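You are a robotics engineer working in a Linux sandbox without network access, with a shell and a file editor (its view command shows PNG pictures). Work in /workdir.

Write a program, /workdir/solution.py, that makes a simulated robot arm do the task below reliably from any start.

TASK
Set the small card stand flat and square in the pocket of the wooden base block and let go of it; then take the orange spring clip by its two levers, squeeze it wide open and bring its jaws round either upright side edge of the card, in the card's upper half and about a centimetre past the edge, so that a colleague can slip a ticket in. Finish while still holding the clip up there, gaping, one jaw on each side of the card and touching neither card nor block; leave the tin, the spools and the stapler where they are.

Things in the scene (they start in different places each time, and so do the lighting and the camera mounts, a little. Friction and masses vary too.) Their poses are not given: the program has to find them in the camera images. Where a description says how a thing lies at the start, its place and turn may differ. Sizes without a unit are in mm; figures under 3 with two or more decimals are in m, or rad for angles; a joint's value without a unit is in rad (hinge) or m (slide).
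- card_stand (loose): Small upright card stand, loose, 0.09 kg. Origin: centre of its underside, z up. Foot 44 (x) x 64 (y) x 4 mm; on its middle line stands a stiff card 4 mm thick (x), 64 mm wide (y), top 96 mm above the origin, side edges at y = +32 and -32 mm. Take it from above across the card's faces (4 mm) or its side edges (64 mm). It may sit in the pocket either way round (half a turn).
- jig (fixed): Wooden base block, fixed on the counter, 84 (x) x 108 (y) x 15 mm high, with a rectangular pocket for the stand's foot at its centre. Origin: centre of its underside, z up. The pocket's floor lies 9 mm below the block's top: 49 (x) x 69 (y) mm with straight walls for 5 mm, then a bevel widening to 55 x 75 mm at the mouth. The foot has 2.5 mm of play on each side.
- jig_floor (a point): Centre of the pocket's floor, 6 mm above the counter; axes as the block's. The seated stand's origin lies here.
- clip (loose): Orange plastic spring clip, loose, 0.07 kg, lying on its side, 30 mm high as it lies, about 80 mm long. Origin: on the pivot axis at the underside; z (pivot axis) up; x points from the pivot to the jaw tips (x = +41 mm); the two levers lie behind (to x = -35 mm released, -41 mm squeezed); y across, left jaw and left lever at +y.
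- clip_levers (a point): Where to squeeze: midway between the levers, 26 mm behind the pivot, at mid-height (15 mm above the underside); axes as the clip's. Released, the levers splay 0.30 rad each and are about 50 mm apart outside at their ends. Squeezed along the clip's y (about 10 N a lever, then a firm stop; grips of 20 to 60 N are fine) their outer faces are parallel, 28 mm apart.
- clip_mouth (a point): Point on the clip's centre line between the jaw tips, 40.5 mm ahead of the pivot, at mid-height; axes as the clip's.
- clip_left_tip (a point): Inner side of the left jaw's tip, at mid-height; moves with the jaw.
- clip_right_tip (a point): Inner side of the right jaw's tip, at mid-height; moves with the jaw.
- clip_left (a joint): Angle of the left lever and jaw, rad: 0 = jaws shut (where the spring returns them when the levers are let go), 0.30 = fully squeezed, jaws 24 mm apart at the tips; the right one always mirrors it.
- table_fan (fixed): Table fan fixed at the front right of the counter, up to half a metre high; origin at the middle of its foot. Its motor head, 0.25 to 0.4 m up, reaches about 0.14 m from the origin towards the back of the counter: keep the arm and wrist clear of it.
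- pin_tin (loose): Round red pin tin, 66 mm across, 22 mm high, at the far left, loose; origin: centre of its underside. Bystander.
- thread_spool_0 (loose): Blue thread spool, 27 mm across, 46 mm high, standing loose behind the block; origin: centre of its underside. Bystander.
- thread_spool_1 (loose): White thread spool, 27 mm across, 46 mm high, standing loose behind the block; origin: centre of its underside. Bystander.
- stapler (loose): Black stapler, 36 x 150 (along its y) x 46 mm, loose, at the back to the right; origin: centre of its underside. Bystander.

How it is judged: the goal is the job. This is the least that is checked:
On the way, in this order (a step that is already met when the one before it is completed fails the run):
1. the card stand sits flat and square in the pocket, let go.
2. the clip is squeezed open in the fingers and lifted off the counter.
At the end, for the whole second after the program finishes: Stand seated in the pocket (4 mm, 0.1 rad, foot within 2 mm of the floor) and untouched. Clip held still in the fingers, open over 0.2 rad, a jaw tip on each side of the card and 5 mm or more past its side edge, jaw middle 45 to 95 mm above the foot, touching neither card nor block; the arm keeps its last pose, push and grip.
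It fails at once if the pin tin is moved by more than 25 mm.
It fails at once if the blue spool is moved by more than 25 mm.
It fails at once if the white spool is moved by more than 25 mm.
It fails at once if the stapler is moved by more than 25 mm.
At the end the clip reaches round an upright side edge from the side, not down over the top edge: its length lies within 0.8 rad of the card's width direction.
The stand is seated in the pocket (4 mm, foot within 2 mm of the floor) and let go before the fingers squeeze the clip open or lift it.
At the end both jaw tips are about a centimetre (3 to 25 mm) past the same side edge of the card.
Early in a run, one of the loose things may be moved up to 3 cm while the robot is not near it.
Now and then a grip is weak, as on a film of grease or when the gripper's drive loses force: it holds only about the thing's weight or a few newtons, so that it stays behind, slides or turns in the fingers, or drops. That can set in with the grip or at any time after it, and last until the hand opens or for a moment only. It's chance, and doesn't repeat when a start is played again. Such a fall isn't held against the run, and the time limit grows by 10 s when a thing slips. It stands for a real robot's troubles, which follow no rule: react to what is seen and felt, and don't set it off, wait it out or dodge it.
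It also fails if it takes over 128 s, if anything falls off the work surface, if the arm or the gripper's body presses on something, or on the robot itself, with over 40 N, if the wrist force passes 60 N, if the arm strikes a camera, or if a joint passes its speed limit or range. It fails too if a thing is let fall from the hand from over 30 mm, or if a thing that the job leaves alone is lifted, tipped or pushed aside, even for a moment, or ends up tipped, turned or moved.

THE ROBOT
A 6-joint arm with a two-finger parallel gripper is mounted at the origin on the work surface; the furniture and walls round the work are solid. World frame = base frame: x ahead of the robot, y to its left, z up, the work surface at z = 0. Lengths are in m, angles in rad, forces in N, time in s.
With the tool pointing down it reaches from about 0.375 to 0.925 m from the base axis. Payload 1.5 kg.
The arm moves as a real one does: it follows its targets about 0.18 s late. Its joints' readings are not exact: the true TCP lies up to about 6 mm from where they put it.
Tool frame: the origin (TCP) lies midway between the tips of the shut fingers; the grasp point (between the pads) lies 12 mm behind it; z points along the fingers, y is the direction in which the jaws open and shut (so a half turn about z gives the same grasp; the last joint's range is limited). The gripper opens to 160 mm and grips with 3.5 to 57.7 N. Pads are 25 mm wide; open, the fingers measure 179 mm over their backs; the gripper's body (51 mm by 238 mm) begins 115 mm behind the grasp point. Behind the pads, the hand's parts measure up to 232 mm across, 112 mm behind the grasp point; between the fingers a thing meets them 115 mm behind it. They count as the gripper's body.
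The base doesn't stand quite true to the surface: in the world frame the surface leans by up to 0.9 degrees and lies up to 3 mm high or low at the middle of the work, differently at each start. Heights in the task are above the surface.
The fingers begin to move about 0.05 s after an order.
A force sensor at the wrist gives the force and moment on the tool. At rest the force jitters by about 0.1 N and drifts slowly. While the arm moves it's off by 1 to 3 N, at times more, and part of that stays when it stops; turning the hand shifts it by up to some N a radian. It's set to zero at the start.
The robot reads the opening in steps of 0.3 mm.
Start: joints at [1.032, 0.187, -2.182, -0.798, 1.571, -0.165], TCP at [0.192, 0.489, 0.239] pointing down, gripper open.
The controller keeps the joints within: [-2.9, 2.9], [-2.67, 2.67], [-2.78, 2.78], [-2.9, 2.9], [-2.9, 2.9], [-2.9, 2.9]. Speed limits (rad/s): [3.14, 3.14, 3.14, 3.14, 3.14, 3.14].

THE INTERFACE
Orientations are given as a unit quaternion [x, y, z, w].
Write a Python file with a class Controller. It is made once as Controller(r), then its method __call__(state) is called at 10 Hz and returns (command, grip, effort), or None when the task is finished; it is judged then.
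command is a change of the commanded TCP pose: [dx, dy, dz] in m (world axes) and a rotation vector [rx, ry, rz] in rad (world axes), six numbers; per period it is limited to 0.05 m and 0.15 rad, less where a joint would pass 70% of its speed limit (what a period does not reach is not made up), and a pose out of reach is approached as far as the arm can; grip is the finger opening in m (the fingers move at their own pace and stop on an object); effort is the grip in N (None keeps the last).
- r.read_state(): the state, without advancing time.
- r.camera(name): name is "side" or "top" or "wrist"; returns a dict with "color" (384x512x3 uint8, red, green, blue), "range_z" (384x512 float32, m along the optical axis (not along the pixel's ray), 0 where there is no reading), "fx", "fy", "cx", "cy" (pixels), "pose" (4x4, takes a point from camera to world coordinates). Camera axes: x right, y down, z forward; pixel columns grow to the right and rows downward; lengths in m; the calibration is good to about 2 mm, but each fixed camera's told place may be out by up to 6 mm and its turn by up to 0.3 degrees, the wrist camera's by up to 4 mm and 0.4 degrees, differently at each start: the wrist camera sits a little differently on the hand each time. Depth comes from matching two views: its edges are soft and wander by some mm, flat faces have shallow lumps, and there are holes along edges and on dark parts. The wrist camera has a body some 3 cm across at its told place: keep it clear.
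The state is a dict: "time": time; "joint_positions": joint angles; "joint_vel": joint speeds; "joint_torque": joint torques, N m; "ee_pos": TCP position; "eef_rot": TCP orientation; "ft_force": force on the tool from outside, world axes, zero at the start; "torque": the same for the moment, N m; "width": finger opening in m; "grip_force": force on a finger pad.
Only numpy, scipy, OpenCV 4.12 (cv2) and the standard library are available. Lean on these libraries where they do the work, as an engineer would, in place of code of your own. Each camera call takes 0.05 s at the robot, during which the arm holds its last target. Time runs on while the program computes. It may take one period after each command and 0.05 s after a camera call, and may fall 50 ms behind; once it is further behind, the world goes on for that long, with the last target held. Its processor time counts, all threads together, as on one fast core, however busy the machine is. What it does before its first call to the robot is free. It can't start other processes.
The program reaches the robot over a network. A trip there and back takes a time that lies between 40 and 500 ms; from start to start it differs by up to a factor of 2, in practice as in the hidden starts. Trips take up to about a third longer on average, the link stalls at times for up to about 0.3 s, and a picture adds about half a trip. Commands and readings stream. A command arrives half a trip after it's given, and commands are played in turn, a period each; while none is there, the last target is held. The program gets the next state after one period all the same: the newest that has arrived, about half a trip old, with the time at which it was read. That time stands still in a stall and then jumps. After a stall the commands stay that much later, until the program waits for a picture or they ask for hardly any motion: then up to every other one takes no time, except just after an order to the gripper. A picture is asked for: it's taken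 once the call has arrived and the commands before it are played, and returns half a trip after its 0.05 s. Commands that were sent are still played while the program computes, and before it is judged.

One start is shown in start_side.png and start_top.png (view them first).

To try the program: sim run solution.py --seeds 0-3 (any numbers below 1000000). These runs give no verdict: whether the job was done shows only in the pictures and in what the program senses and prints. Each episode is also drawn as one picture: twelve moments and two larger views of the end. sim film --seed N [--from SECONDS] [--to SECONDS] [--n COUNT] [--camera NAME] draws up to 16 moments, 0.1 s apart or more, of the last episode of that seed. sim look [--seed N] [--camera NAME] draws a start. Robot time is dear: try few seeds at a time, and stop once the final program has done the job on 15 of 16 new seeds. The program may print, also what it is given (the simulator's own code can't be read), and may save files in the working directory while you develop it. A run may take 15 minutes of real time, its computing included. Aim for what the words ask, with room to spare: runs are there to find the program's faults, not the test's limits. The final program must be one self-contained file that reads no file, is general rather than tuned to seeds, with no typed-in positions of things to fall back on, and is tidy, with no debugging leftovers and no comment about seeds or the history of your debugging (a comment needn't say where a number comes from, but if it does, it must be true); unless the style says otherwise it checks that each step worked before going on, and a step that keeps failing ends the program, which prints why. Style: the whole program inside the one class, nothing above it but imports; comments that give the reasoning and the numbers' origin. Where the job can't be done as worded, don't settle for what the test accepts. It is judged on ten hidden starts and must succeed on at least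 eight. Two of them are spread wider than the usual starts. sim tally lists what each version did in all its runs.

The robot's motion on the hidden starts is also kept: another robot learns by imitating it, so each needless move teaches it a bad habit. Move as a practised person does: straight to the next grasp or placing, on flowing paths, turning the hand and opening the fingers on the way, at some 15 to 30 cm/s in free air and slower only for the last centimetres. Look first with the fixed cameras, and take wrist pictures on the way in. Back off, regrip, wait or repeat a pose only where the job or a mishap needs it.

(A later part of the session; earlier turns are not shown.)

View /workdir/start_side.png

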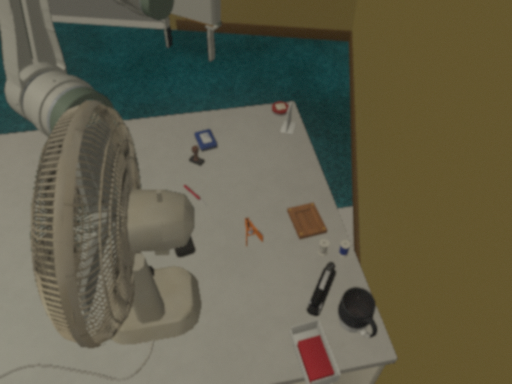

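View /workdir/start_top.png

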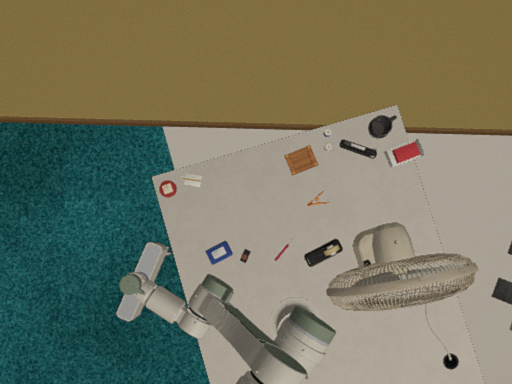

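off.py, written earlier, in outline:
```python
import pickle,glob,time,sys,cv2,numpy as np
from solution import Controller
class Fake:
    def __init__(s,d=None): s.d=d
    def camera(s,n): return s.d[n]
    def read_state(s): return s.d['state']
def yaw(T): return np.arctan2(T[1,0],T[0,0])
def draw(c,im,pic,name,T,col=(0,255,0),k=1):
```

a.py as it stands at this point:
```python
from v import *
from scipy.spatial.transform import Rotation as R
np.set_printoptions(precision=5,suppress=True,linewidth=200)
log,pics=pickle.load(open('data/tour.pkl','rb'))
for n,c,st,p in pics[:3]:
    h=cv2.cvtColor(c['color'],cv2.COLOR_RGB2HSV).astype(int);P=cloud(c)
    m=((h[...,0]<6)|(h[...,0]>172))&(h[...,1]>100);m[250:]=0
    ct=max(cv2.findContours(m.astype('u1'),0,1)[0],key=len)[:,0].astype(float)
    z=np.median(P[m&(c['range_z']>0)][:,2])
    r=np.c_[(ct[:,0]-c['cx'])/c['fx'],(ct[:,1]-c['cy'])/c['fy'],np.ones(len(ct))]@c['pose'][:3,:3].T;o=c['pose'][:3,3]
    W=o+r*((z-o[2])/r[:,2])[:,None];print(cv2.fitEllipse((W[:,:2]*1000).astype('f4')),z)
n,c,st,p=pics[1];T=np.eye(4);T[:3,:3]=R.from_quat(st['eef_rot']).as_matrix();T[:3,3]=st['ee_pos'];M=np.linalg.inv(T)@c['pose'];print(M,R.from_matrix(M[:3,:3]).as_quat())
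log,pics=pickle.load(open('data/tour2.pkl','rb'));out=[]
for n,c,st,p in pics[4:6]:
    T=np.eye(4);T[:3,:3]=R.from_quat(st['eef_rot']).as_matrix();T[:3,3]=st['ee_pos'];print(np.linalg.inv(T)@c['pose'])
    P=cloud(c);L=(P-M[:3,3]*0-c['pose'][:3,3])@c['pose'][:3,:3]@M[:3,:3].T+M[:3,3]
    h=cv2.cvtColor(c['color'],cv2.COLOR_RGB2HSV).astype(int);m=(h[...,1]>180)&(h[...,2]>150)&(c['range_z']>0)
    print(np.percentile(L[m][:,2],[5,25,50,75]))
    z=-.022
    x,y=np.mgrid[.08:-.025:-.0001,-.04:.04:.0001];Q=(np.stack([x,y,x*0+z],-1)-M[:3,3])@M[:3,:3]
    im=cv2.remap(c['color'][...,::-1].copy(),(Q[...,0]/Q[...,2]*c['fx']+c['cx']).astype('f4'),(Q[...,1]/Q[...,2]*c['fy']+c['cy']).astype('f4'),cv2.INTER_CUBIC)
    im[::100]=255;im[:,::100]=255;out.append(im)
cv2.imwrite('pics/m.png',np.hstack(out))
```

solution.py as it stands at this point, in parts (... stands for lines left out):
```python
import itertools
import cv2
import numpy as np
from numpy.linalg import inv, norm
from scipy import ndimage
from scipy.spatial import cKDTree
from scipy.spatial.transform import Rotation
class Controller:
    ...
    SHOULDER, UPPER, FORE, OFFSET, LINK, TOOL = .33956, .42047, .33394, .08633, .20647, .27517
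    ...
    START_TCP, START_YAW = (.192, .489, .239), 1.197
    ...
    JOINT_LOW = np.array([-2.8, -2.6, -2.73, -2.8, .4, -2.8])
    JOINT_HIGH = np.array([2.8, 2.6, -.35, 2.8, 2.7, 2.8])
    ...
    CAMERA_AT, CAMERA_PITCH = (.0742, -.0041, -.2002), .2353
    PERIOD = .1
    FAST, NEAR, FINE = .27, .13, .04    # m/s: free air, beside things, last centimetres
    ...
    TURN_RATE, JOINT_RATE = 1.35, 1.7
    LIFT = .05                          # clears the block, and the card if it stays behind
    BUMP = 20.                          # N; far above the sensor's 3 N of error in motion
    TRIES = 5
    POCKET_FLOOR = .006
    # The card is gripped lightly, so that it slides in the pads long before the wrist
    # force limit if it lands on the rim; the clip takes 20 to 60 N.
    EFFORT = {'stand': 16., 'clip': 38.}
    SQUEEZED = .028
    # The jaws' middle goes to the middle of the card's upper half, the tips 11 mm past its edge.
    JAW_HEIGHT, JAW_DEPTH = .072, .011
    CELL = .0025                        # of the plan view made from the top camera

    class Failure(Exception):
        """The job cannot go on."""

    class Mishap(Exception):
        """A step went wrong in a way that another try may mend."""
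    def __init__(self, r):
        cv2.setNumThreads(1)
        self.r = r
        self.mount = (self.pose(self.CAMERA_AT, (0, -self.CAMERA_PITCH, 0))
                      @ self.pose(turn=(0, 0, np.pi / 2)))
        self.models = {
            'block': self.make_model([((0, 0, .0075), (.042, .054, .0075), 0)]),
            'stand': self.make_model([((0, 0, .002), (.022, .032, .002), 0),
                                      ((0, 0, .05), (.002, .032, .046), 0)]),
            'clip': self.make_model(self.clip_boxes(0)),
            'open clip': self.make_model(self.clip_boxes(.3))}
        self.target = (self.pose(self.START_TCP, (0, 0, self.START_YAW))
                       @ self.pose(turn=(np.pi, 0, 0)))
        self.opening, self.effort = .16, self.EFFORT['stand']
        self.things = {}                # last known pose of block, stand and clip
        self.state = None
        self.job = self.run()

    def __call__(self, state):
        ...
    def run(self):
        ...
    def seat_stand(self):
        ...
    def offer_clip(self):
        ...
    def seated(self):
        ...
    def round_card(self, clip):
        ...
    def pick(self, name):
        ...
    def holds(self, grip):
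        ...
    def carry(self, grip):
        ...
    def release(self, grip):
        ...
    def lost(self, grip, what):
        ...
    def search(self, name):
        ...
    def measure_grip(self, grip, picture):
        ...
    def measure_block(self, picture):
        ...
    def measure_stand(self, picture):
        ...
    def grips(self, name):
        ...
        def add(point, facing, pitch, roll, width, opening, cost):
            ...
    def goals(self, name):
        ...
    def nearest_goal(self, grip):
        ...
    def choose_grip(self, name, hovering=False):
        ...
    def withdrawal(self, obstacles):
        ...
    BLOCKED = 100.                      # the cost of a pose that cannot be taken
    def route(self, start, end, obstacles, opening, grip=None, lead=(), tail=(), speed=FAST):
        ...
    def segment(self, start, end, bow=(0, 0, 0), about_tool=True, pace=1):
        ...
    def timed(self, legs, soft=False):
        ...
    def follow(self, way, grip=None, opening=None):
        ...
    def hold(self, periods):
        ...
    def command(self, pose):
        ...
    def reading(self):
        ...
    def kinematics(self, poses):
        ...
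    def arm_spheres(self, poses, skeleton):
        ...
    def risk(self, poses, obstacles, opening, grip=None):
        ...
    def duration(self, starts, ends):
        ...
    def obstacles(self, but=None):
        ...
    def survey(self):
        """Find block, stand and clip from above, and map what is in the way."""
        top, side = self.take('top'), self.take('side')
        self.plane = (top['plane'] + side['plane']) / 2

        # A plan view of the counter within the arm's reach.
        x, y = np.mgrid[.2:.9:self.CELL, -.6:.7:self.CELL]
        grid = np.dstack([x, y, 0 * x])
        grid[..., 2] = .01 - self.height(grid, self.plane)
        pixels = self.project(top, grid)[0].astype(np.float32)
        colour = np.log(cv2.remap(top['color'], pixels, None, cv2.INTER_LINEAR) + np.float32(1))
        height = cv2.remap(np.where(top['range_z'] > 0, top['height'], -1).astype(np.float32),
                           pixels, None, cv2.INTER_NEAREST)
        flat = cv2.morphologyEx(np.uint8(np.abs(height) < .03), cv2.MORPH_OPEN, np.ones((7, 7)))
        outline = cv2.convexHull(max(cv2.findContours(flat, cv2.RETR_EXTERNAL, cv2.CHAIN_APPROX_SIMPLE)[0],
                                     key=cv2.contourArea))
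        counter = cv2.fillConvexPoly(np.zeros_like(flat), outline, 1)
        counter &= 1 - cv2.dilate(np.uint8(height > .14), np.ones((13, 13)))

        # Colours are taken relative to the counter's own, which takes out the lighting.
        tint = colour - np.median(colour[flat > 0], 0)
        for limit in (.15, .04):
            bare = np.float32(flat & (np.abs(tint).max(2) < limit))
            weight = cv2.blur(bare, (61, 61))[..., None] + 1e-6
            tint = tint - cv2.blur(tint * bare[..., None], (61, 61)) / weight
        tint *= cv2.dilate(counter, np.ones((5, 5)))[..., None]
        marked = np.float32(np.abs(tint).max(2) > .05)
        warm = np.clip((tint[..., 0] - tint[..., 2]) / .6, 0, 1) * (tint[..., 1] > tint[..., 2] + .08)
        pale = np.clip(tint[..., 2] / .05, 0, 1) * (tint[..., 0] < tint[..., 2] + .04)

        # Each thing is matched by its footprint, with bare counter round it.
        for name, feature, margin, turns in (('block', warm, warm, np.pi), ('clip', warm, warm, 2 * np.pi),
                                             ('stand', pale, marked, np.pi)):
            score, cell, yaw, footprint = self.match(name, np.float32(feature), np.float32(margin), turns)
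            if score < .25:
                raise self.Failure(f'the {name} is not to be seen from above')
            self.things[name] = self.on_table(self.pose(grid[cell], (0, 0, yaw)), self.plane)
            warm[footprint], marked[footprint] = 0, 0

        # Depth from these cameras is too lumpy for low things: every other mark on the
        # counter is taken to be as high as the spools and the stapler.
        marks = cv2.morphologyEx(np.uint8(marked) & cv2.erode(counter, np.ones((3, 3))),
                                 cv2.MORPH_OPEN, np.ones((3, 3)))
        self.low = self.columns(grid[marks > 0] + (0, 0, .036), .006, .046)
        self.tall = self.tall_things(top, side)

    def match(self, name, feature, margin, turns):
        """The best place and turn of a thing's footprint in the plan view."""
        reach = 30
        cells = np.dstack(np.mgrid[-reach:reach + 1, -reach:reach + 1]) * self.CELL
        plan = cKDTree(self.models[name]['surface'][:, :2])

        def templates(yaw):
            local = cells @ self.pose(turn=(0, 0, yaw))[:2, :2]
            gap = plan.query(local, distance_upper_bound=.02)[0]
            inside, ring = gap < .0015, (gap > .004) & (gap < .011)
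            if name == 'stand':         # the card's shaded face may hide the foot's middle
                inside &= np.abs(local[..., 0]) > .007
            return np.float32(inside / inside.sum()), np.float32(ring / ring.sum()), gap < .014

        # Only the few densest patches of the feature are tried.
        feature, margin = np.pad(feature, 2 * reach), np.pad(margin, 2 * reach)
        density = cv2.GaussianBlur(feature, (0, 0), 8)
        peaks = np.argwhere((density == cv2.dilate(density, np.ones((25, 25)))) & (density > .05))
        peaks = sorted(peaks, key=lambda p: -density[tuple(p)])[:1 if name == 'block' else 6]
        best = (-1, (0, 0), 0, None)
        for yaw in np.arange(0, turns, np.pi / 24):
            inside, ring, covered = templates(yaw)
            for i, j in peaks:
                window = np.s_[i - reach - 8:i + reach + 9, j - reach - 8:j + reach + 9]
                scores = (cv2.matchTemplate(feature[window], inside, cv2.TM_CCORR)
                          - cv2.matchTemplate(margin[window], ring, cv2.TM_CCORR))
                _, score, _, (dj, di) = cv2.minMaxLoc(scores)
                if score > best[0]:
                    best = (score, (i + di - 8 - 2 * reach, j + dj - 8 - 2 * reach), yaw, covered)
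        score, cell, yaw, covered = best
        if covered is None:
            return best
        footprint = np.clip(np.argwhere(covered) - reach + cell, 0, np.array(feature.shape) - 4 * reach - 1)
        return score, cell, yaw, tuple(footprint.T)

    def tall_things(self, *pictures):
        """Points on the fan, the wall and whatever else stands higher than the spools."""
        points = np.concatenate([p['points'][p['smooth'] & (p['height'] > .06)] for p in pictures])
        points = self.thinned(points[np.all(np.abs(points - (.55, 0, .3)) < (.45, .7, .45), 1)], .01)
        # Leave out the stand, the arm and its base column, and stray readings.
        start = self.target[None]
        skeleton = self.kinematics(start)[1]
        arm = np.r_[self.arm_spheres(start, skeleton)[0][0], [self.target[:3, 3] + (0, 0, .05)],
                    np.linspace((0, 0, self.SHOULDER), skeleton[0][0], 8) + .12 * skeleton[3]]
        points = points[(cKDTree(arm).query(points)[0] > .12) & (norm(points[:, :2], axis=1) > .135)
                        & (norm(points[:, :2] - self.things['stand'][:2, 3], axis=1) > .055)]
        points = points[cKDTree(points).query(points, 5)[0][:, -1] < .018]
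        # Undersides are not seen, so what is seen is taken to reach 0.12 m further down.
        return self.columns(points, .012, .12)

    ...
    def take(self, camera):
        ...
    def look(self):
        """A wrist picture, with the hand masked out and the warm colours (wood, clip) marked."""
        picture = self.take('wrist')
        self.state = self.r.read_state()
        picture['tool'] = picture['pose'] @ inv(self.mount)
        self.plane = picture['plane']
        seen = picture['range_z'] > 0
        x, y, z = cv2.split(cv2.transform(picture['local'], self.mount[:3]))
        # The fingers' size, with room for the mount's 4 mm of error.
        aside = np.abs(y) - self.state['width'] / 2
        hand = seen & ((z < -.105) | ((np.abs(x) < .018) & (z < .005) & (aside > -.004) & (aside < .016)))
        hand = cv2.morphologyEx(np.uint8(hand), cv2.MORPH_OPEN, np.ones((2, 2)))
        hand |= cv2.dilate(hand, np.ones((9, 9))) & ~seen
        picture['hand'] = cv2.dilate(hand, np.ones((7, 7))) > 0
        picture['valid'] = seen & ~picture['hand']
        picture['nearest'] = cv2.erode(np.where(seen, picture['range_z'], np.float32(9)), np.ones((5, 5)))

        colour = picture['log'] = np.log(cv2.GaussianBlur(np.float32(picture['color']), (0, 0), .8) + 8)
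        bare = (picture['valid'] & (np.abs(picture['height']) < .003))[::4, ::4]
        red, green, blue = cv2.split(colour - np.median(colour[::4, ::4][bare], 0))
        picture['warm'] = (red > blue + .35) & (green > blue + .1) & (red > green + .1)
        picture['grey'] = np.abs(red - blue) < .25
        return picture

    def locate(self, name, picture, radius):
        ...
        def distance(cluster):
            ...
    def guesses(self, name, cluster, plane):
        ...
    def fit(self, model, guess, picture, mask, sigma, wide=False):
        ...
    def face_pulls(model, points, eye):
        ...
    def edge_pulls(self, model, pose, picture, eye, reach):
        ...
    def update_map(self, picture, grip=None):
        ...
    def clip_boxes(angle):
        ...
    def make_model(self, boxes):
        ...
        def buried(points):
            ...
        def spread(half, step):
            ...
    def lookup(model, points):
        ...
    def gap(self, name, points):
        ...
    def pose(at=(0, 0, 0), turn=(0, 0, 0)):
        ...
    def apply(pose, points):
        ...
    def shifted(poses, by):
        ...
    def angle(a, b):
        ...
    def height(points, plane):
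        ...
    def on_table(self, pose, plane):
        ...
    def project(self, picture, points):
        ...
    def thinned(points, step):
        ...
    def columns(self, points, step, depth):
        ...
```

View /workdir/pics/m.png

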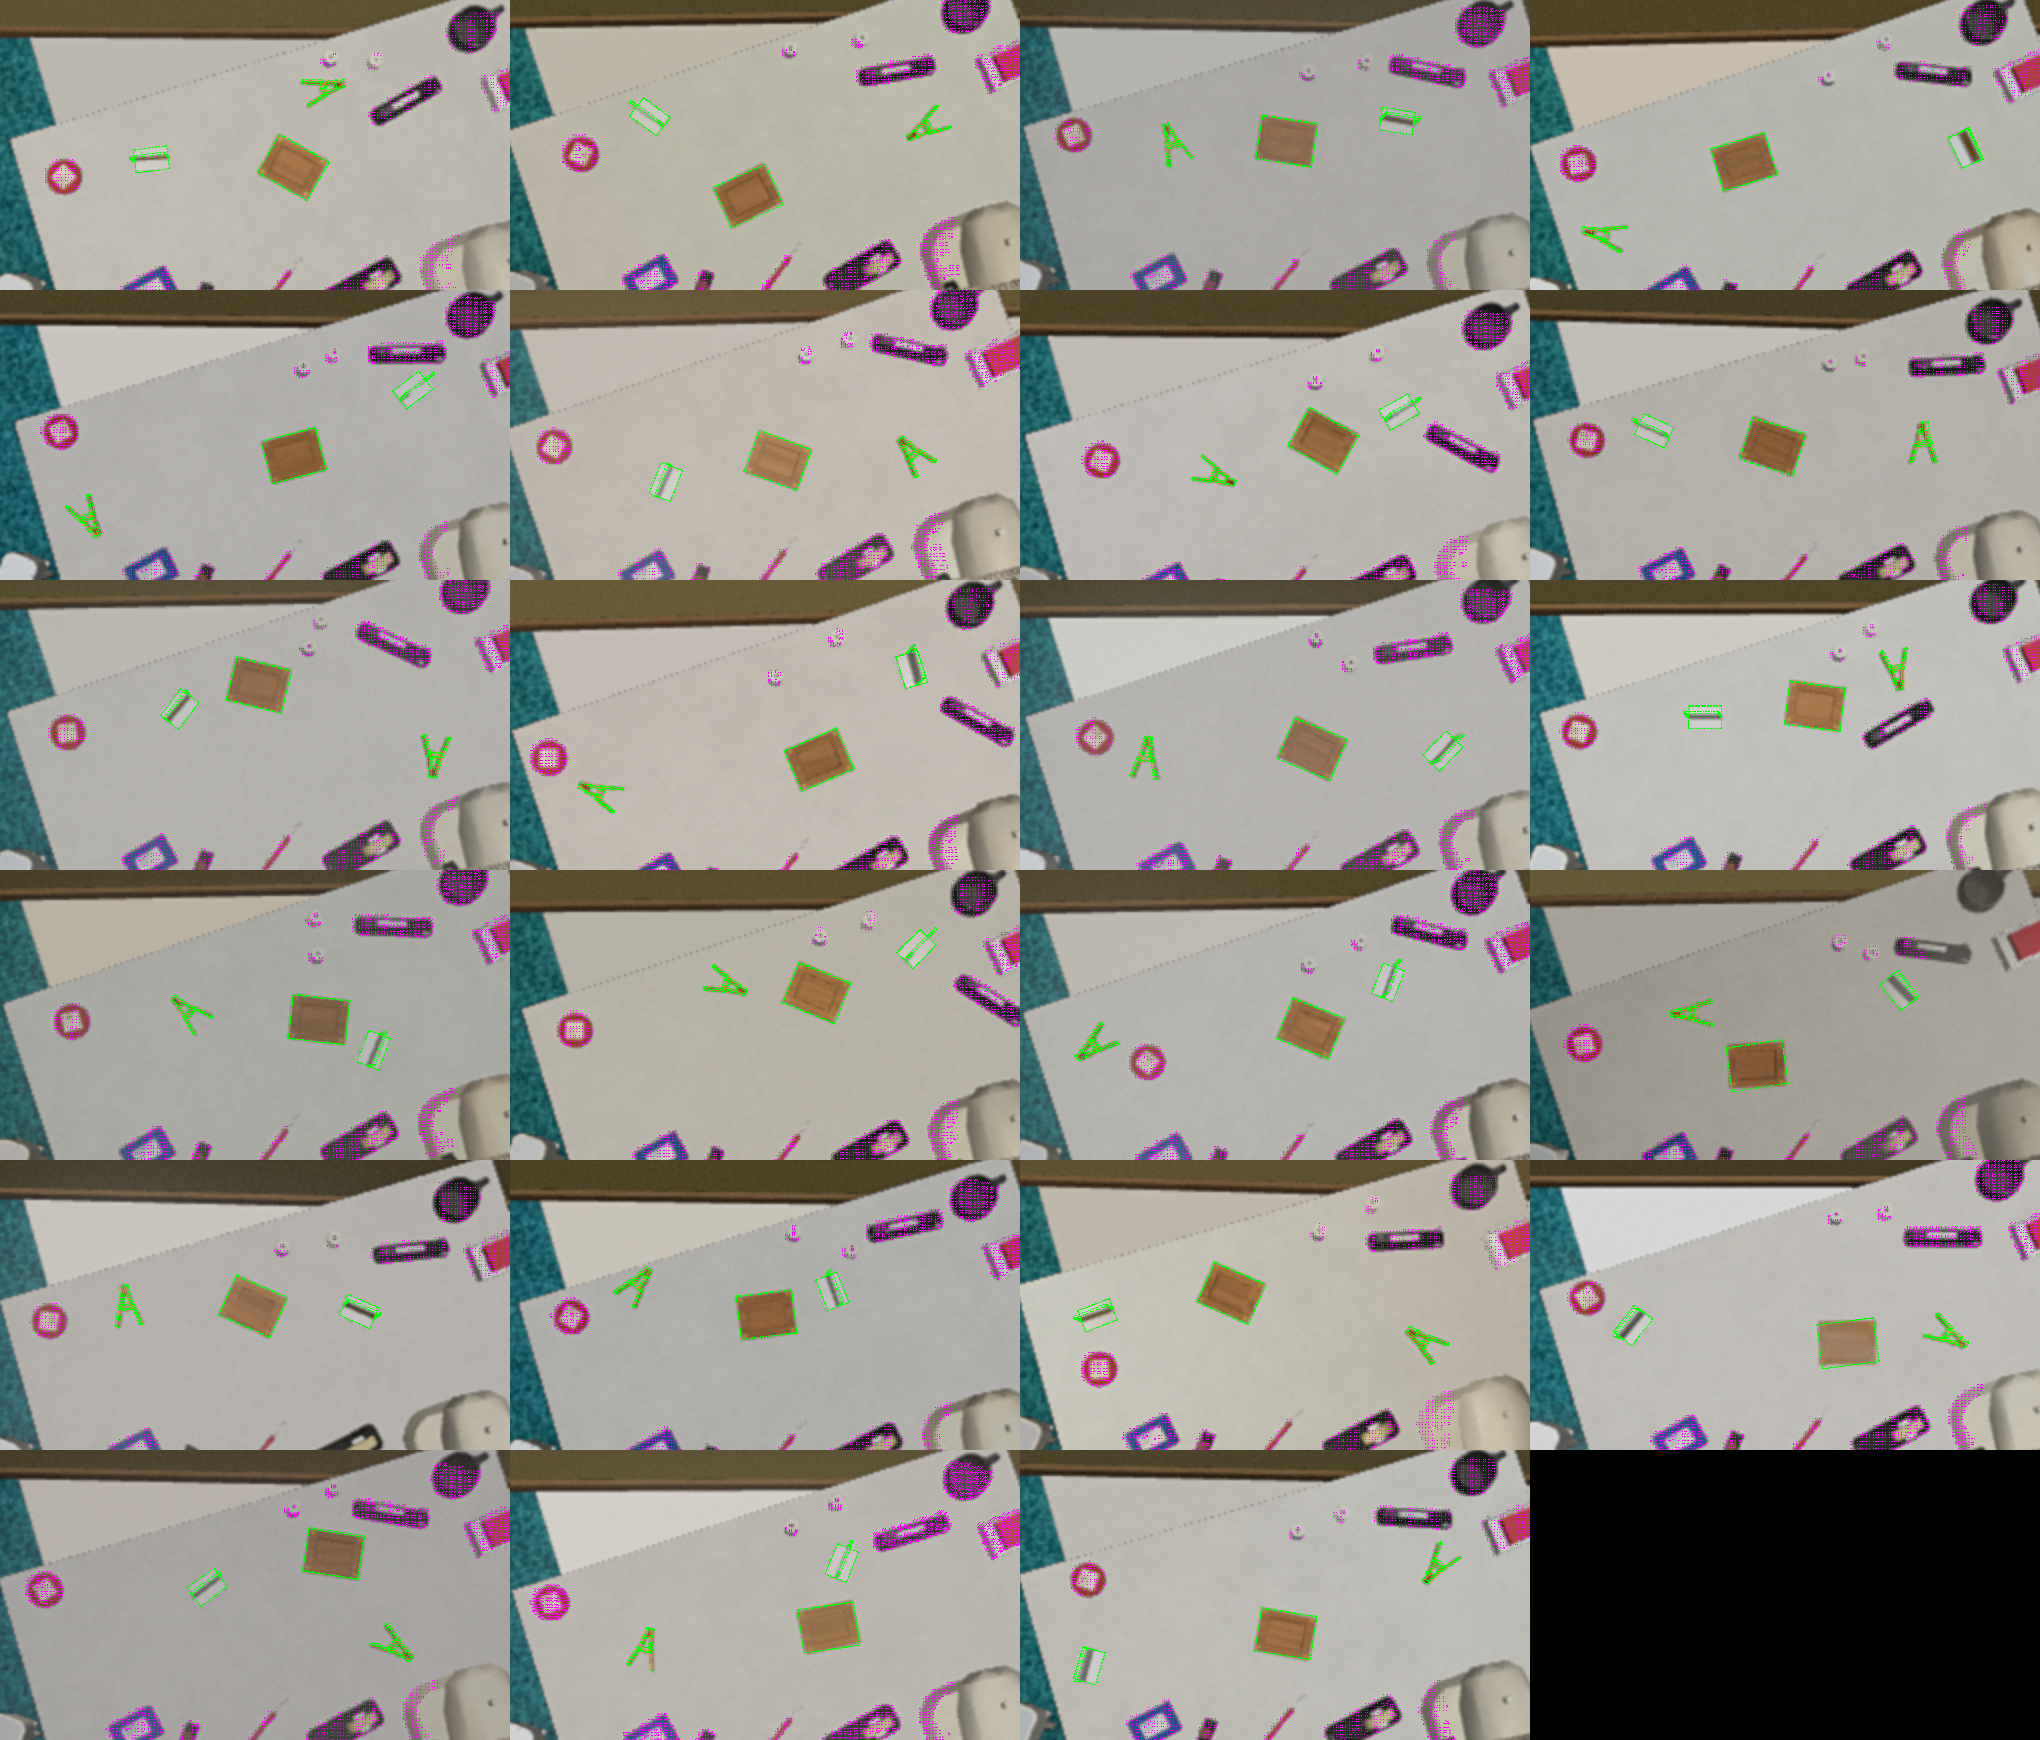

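```bash
cd /workdir; python3 - <<'E'
s=open('solution.py').read()
a=s.index('    def match(self');b=s.index('    def tall_things')
s=s[:a]+'''    def footprints(self, name):
        """For every turn of a thing: its cells in the plan view, a ring round them, and both."""
        cells = np.dstack(np.mgrid[-self.SPAN:self.SPAN + 1, -self.SPAN:self.SPAN + 1]) * self.CELL
        plan = cKDTree(self.thinned(self.models[name]['surface'] * (1, 1, 0), .0005)[:, :2])
        footprints = []
        for yaw in np.linspace(0, 2 * np.pi if name == 'clip' else np.pi, 48, endpoint=False):
            local = cells @ self.pose(turn=(0, 0, yaw))[:2, :2]
            gap = plan.query(local, distance_upper_bound=.02)[0]
            inside, ring = gap < .0015, (gap > .003) & (gap < .011)
            if name == 'stand':         # the card's shaded face may hide the foot's middle
                inside &= np.abs(local[..., 0]) > .007
            footprints.append((yaw, np.float32(inside / inside.sum()), np.float32(ring / ring.sum()), gap < .014))
        return footprints

    def match(self, name, feature, margin):
        """The best score, cell and turn of a thing's footprint, and the cells it covers."""
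        size, play = np.array(feature.shape), 8
        half = self.SPAN + play
        feature, margin = np.pad(feature, half), np.pad(margin, half)
        # Only the few densest patches of the feature are tried.
        density = cv2.blur(cv2.blur(feature, (17, 17)), (17, 17))[half:-half, half:-half]
        peaks = np.argwhere((density == cv2.dilate(density, np.ones((25, 25)))) & (density > .05))
        peaks = sorted(peaks, key=lambda p: -density[tuple(p)])[:1 if name == 'block' else 6]
        best = (0, None, None, None)
        for (i, j), (yaw, inside, ring, covered) in itertools.product(peaks, self.prints[name]):
            window = np.s_[i:i + 2 * half + 1, j:j + 2 * half + 1]
            scores = (cv2.matchTemplate(feature[window], inside, cv2.TM_CCORR)
                      - cv2.matchTemplate(margin[window], ring, cv2.TM_CCORR))
            _, score, _, (dj, di) = cv2.minMaxLoc(scores)
            if score > best[0]:
                best = (score, np.clip((i + di - play, j + dj - play), 0, size - 1), yaw, covered)
        score, cell, yaw, covered = best
        if score < .25:
            raise self.Failure(f'the {name} is not to be seen from above')
        return tuple(cell), yaw, tuple(np.clip(np.argwhere(covered) - self.SPAN + cell, 0, size - 1).T)

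'''+s[b:]
s=s.replace('"""The best score, cell','"""The best cell')
a=s.index("        for name, feature, margin, turns in");b=s.index("            self.things[name] = self.on_table(self.pose(grid")
s=s[:a]+'''        for name, feature, margin in (('block', warm, warm), ('clip', warm, warm), ('stand', pale, marked)):
            cell, yaw, footprint = self.match(name, np.float32(feature), np.float32(margin))
'''+s[b:]
s=s.replace("    CELL = .0025                        # of the plan view made from the top camera","    CELL, SPAN = .0025, 32              # the plan view's cell, and cells from a thing's middle to past its corners")
s=s.replace("        self.target = (self.pose(self.START_TCP","        self.prints = {name: self.footprints(name) for name in ('block', 'stand', 'clip')}\n        self.target = (self.pose(self.START_TCP")
a=s.index("        flat = cv2.morph");b=s.index("        counter &= 1")
s=s[:a]+'''        height = cv2.medianBlur(height, 5)
        flat = cv2.morphologyEx(np.uint8(np.abs(height) < .035), cv2.MORPH_OPEN, np.ones((9, 9)))
        counter = cv2.fillConvexPoly(np.zeros_like(flat), cv2.convexHull(cv2.findNonZero(flat)), 1)
'''+s[b:]
s=s.replace("np.mgrid[.2:.9:self.CELL, -.6:.7:self.CELL]","np.mgrid[.2:.85:self.CELL, -.55:.65:self.CELL]")
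s=s.replace('''                                 cv2.MORPH_OPEN, np.ones((3, 3)))
        self.low = self.columns(grid[marks > 0] + (0, 0, .036), .006, .046)
''','''                                 cv2.MORPH_OPEN, np.ones((2, 2)))
        marks = cv2.morphologyEx(marks, cv2.MORPH_CLOSE, np.ones((7, 7)))
        self.low = self.columns(grid[marks > 0] + (0, 0, .036), .006, .046)
''')
open('solution.py','w').write(s)
E
cat > a.py <<'E'
from off import *
import cProfile,pstats
f=Fake();c=Controller(f);T0=c.target
for fn in('016','008','013'):
  f.d=pickle.load(open(f'fix/{fn}.pkl','rb'));c.things={};c.target=T0
  pr=cProfile.Profile();pr.enable();c.survey();pr.disable()
  if fn=='016': pstats.Stats(pr).sort_stats('tottime').print_stats(10)
  g=c.choose_grip('stand');c.target=g['station'];c.target=c.nearest_goal(g);c.things['stand']=c.target@g['held']
  ro=c.route
  def route(*a,**k):
    t=time.time();r=ro(*a,**k);print(' route',a[0][:3,3],a[1][:3,3],len(a),round(r[1],2),round(time.time()-t,3),c.kinematics(np.array(a[:2]))[0][:,5]);return r
  c.route=route;c.choose_grip('clip');c.route=ro;print()
ims=[]
for file,items in(('tour',[(0,'stand',[.55,.3,0],0),(2,'stand',[.55,.3,0],0),(4,'block',[.41,.12,0],.39),(8,'clip',[.54,-.22,0],0)]),('tour2',[(2,'clip',[.52,.28,0],0),(3,'clip',[.52,.28,0],0),(4,'clip',[.52,.28,0],0),(5,'open clip',0,0)])):
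  log,pics=pickle.load(open(f'data/{file}.pkl','rb'))
  for i,name,p,y in items:
    n,pic,st,_=pics[i];f.d={'wrist':pic,'state':st};t=time.process_time();P=c.look();t1=time.process_time()
    fit=c.fit
    def ff(*a,**k):
        r=fit(*a,**k);print('  q',round(r[1],2));return r
    c.fit=ff
    if name=='open clip':
        g=[g for g in c.grips('clip') if g['cost']<1e-9][0];list(c.measure_grip(g,P));T=P['tool']@g['held'];print(g['held'])
    else:
        c.things[name]=c.pose(p,(0,0,y))
        if name=='block': c.measure_block(P)
        else: print(c.locate(name,P,.07))
        T=c.things[name]
    c.fit=fit
    print(name,T[:3,3]*1000,yaw(T),T[:2,2],P['plane'],t1-t,time.process_time()-t1)
    im=pic['color'][...,::-1].copy();im[P['hand']]//=2;im=cv2.resize(im,None,fx=2,fy=2);draw(c,im,pic,name,T,k=2);ims.append(im[100:700,400:900] if i!=8 else im[100:700,524:])
cv2.imwrite('pics/m.png',np.vstack([np.hstack(ims[:4]),np.hstack(ims[4:])]))
E
OMP_NUM_THREADS=1 python3 a.py
```

View /workdir/pics/m.png

```text
         5021 function calls (5013 primitive calls) in 2.751 seconds

   Ordered by: internal time
   List reduced from 193 to 10 due to restriction <10>

   ncalls  tottime  percall  cumtime  percall filename:lineno(function)
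     1152    2.549    0.002    2.549    0.002 {matchTemplate}
        1    0.048    0.048    0.068    0.068 /workdir/solution.py:595(tall_things)
       52    0.025    0.000    0.025    0.000 {method 'reduce' of 'numpy.ufunc' objects}
        3    0.021    0.007    2.587    0.862 /workdir/solution.py:573(match)
        1    0.012    0.012    2.751    2.751 /workdir/solution.py:516(survey)
      576    0.009    0.000    0.009    0.000 {minMaxLoc}
        1    0.008    0.008    0.008    0.008 {convexHull}
       18    0.008    0.000    0.008    0.000 /workdir/solution.py:881(height)
        2    0.007    0.004    0.030    0.015 /workdir/solution.py:612(take)
        1    0.006    0.006    0.006    0.006 /workdir/solution.py:867(apply)


 route [0.552 0.033 0.134] [ 0.666 -0.119  0.089] 4 0.0 0.011 [-1.533 -0.312]
 route [ 0.646 -0.122  0.07 ] [0.568 0.148 0.081] 5 1.1 0.28 [-0.321 -1.057]
 route [0.552 0.033 0.134] [ 0.652 -0.121  0.088] 4 0.15 0.007 [-1.533 -0.442]
 route [ 0.652 -0.121  0.063] [0.568 0.154 0.074] 5 0.85 0.213 [-0.443 -1.319]
 route [0.552 0.033 0.134] [ 0.647 -0.122  0.09 ] 4 0.11 0.015 [-1.533 -0.474]
 route [ 0.654 -0.121  0.066] [0.569 0.156 0.076] 5 0.85 0.244 [-0.469 -1.394]
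 route [0.552 0.033 0.134] [ 0.657 -0.12   0.09 ] 4 0.0 0.008 [-1.533 -0.403]
 route [ 0.65  -0.122  0.066] [0.568 0.152 0.076] 5 0.85 0.205 [-0.408 -1.24 ]
 route [0.552 0.033 0.134] [ 0.642 -0.122  0.09 ] 4 0.07 0.015 [-1.533 -0.497]
 route [ 0.656 -0.121  0.068] [0.569 0.158 0.078] 5 0.85 0.201 [-0.486 -1.469]
 route [0.552 0.033 0.134] [ 0.652 -0.121  0.088] 4 0.15 0.009 [-1.533 -0.442]
 route [ 0.652 -0.121  0.063] [ 0.537 -0.088  0.076] 5 0.0 0.009 [-0.443  1.384]

 route [0.505 0.15  0.133] [0.36  0.386 0.085] 4 0.0 0.008 [1.742 2.355]
 route [0.365 0.405 0.065] [0.54  0.048 0.078] 5 1.74 0.234 [2.391 0.891]
 route [0.505 0.15  0.133] [0.363 0.399 0.084] 4 0.0 0.011 [ 1.742 -0.638]
 route [0.363 0.399 0.059] [0.542 0.042 0.072] 5 1.67 0.243 [-0.638 -1.978]
 route [0.505 0.15  0.133] [0.365 0.404 0.085] 4 0.0 0.007 [ 1.742 -0.577]
 route [0.363 0.397 0.061] [0.543 0.04  0.074] 5 1.64 0.256 [-0.584 -1.903]
 route [0.505 0.15  0.133] [0.362 0.394 0.085] 4 0.0 0.01 [ 1.742 -0.694]
 route [0.364 0.401 0.061] [0.541 0.044 0.074] 5 1.69 0.268 [-0.685 -2.06 ]
 route [0.505 0.15  0.133] [0.365 0.404 0.085] 4 0.0 0.012 [ 1.742 -0.577]
 route [0.363 0.397 0.061] [0.463 0.275 0.074] 5 0.0 0.009 [-0.584  1.528]

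 route [0.601 0.092 0.132] [ 0.505 -0.244  0.082] 4 0.0 0.014 [ 1.84  -0.283]
 route [ 0.479 -0.24   0.067] [0.63  0.202 0.081] 5 1.12 0.381 [-0.293 -0.791]
 route [0.601 0.092 0.132] [ 0.508 -0.244  0.079] 4 0.0 0.013 [ 1.84  -0.228]
 route [ 0.478 -0.24   0.068] [0.63  0.201 0.083] 5 1.22 0.402 [-0.237 -0.672]
 route [0.601 0.092 0.132] [ 0.504 -0.248  0.086] 4 0.0 0.014 [1.84  2.694]
 route [ 0.479 -0.238  0.071] [0.63  0.202 0.085] 5 1.12 0.442 [2.689 2.35 ]

  q 0.81
True
stand [571.251 298.224   6.04 ] 2.5225609196090266 [0.005 0.013] [-0.006  0.001  0.009] 0.027861053000000524 0.01921207399999858
  q 0.94
True
stand [571.015 297.839   3.97 ] 2.5224133205304344 [0.01  0.013] [-0.006  0.     0.008] 0.02228644400000057 0.019762438999999077
  q 1.0
block [417.232 109.678   5.574] 0.4468620792729002 [0.005 0.004] [-0.005 -0.004  0.008] 0.019042624000000785 0.01542089800000035
  q 0.87
True
clip [ 539.282 -229.115    4.565] 2.094116173163349 [0.039 0.035] [-0.006 -0.003  0.008] 0.023302661999998975 0.03538472199999987
  q 0.95
True
clip [518.583 277.118   8.605] 0.4238499370665656 [-0.005  0.033] [-0.005  0.006  0.011] 0.018837815999999563 0.02732996700000001
  q 0.84
True
clip [518.845 278.169   8.851] 0.4147677671164299 [-0.005 -0.004] [-0.005  0.005  0.011] 0.020805065999999428 0.027956259999999844
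  q 0.84
True
clip [518.444 277.334   9.115] 0.4168927812408212 [0.014 0.023] [-0.005  0.005  0.011] 0.022545623999999265 0.035187107000000495
  q 0.65
[[ 0.998 -0.004  0.056  0.026]
 [-0.004 -1.     0.013  0.001]
 [ 0.056 -0.013 -0.998  0.009]
 [ 0.     0.     0.     1.   ]]
open clip [522.775 279.649  60.153] 0.42413700049245445 [0.055 0.011] [-0.005  0.005  0.011] 0.023428921000000713 0.05055494700000196
```

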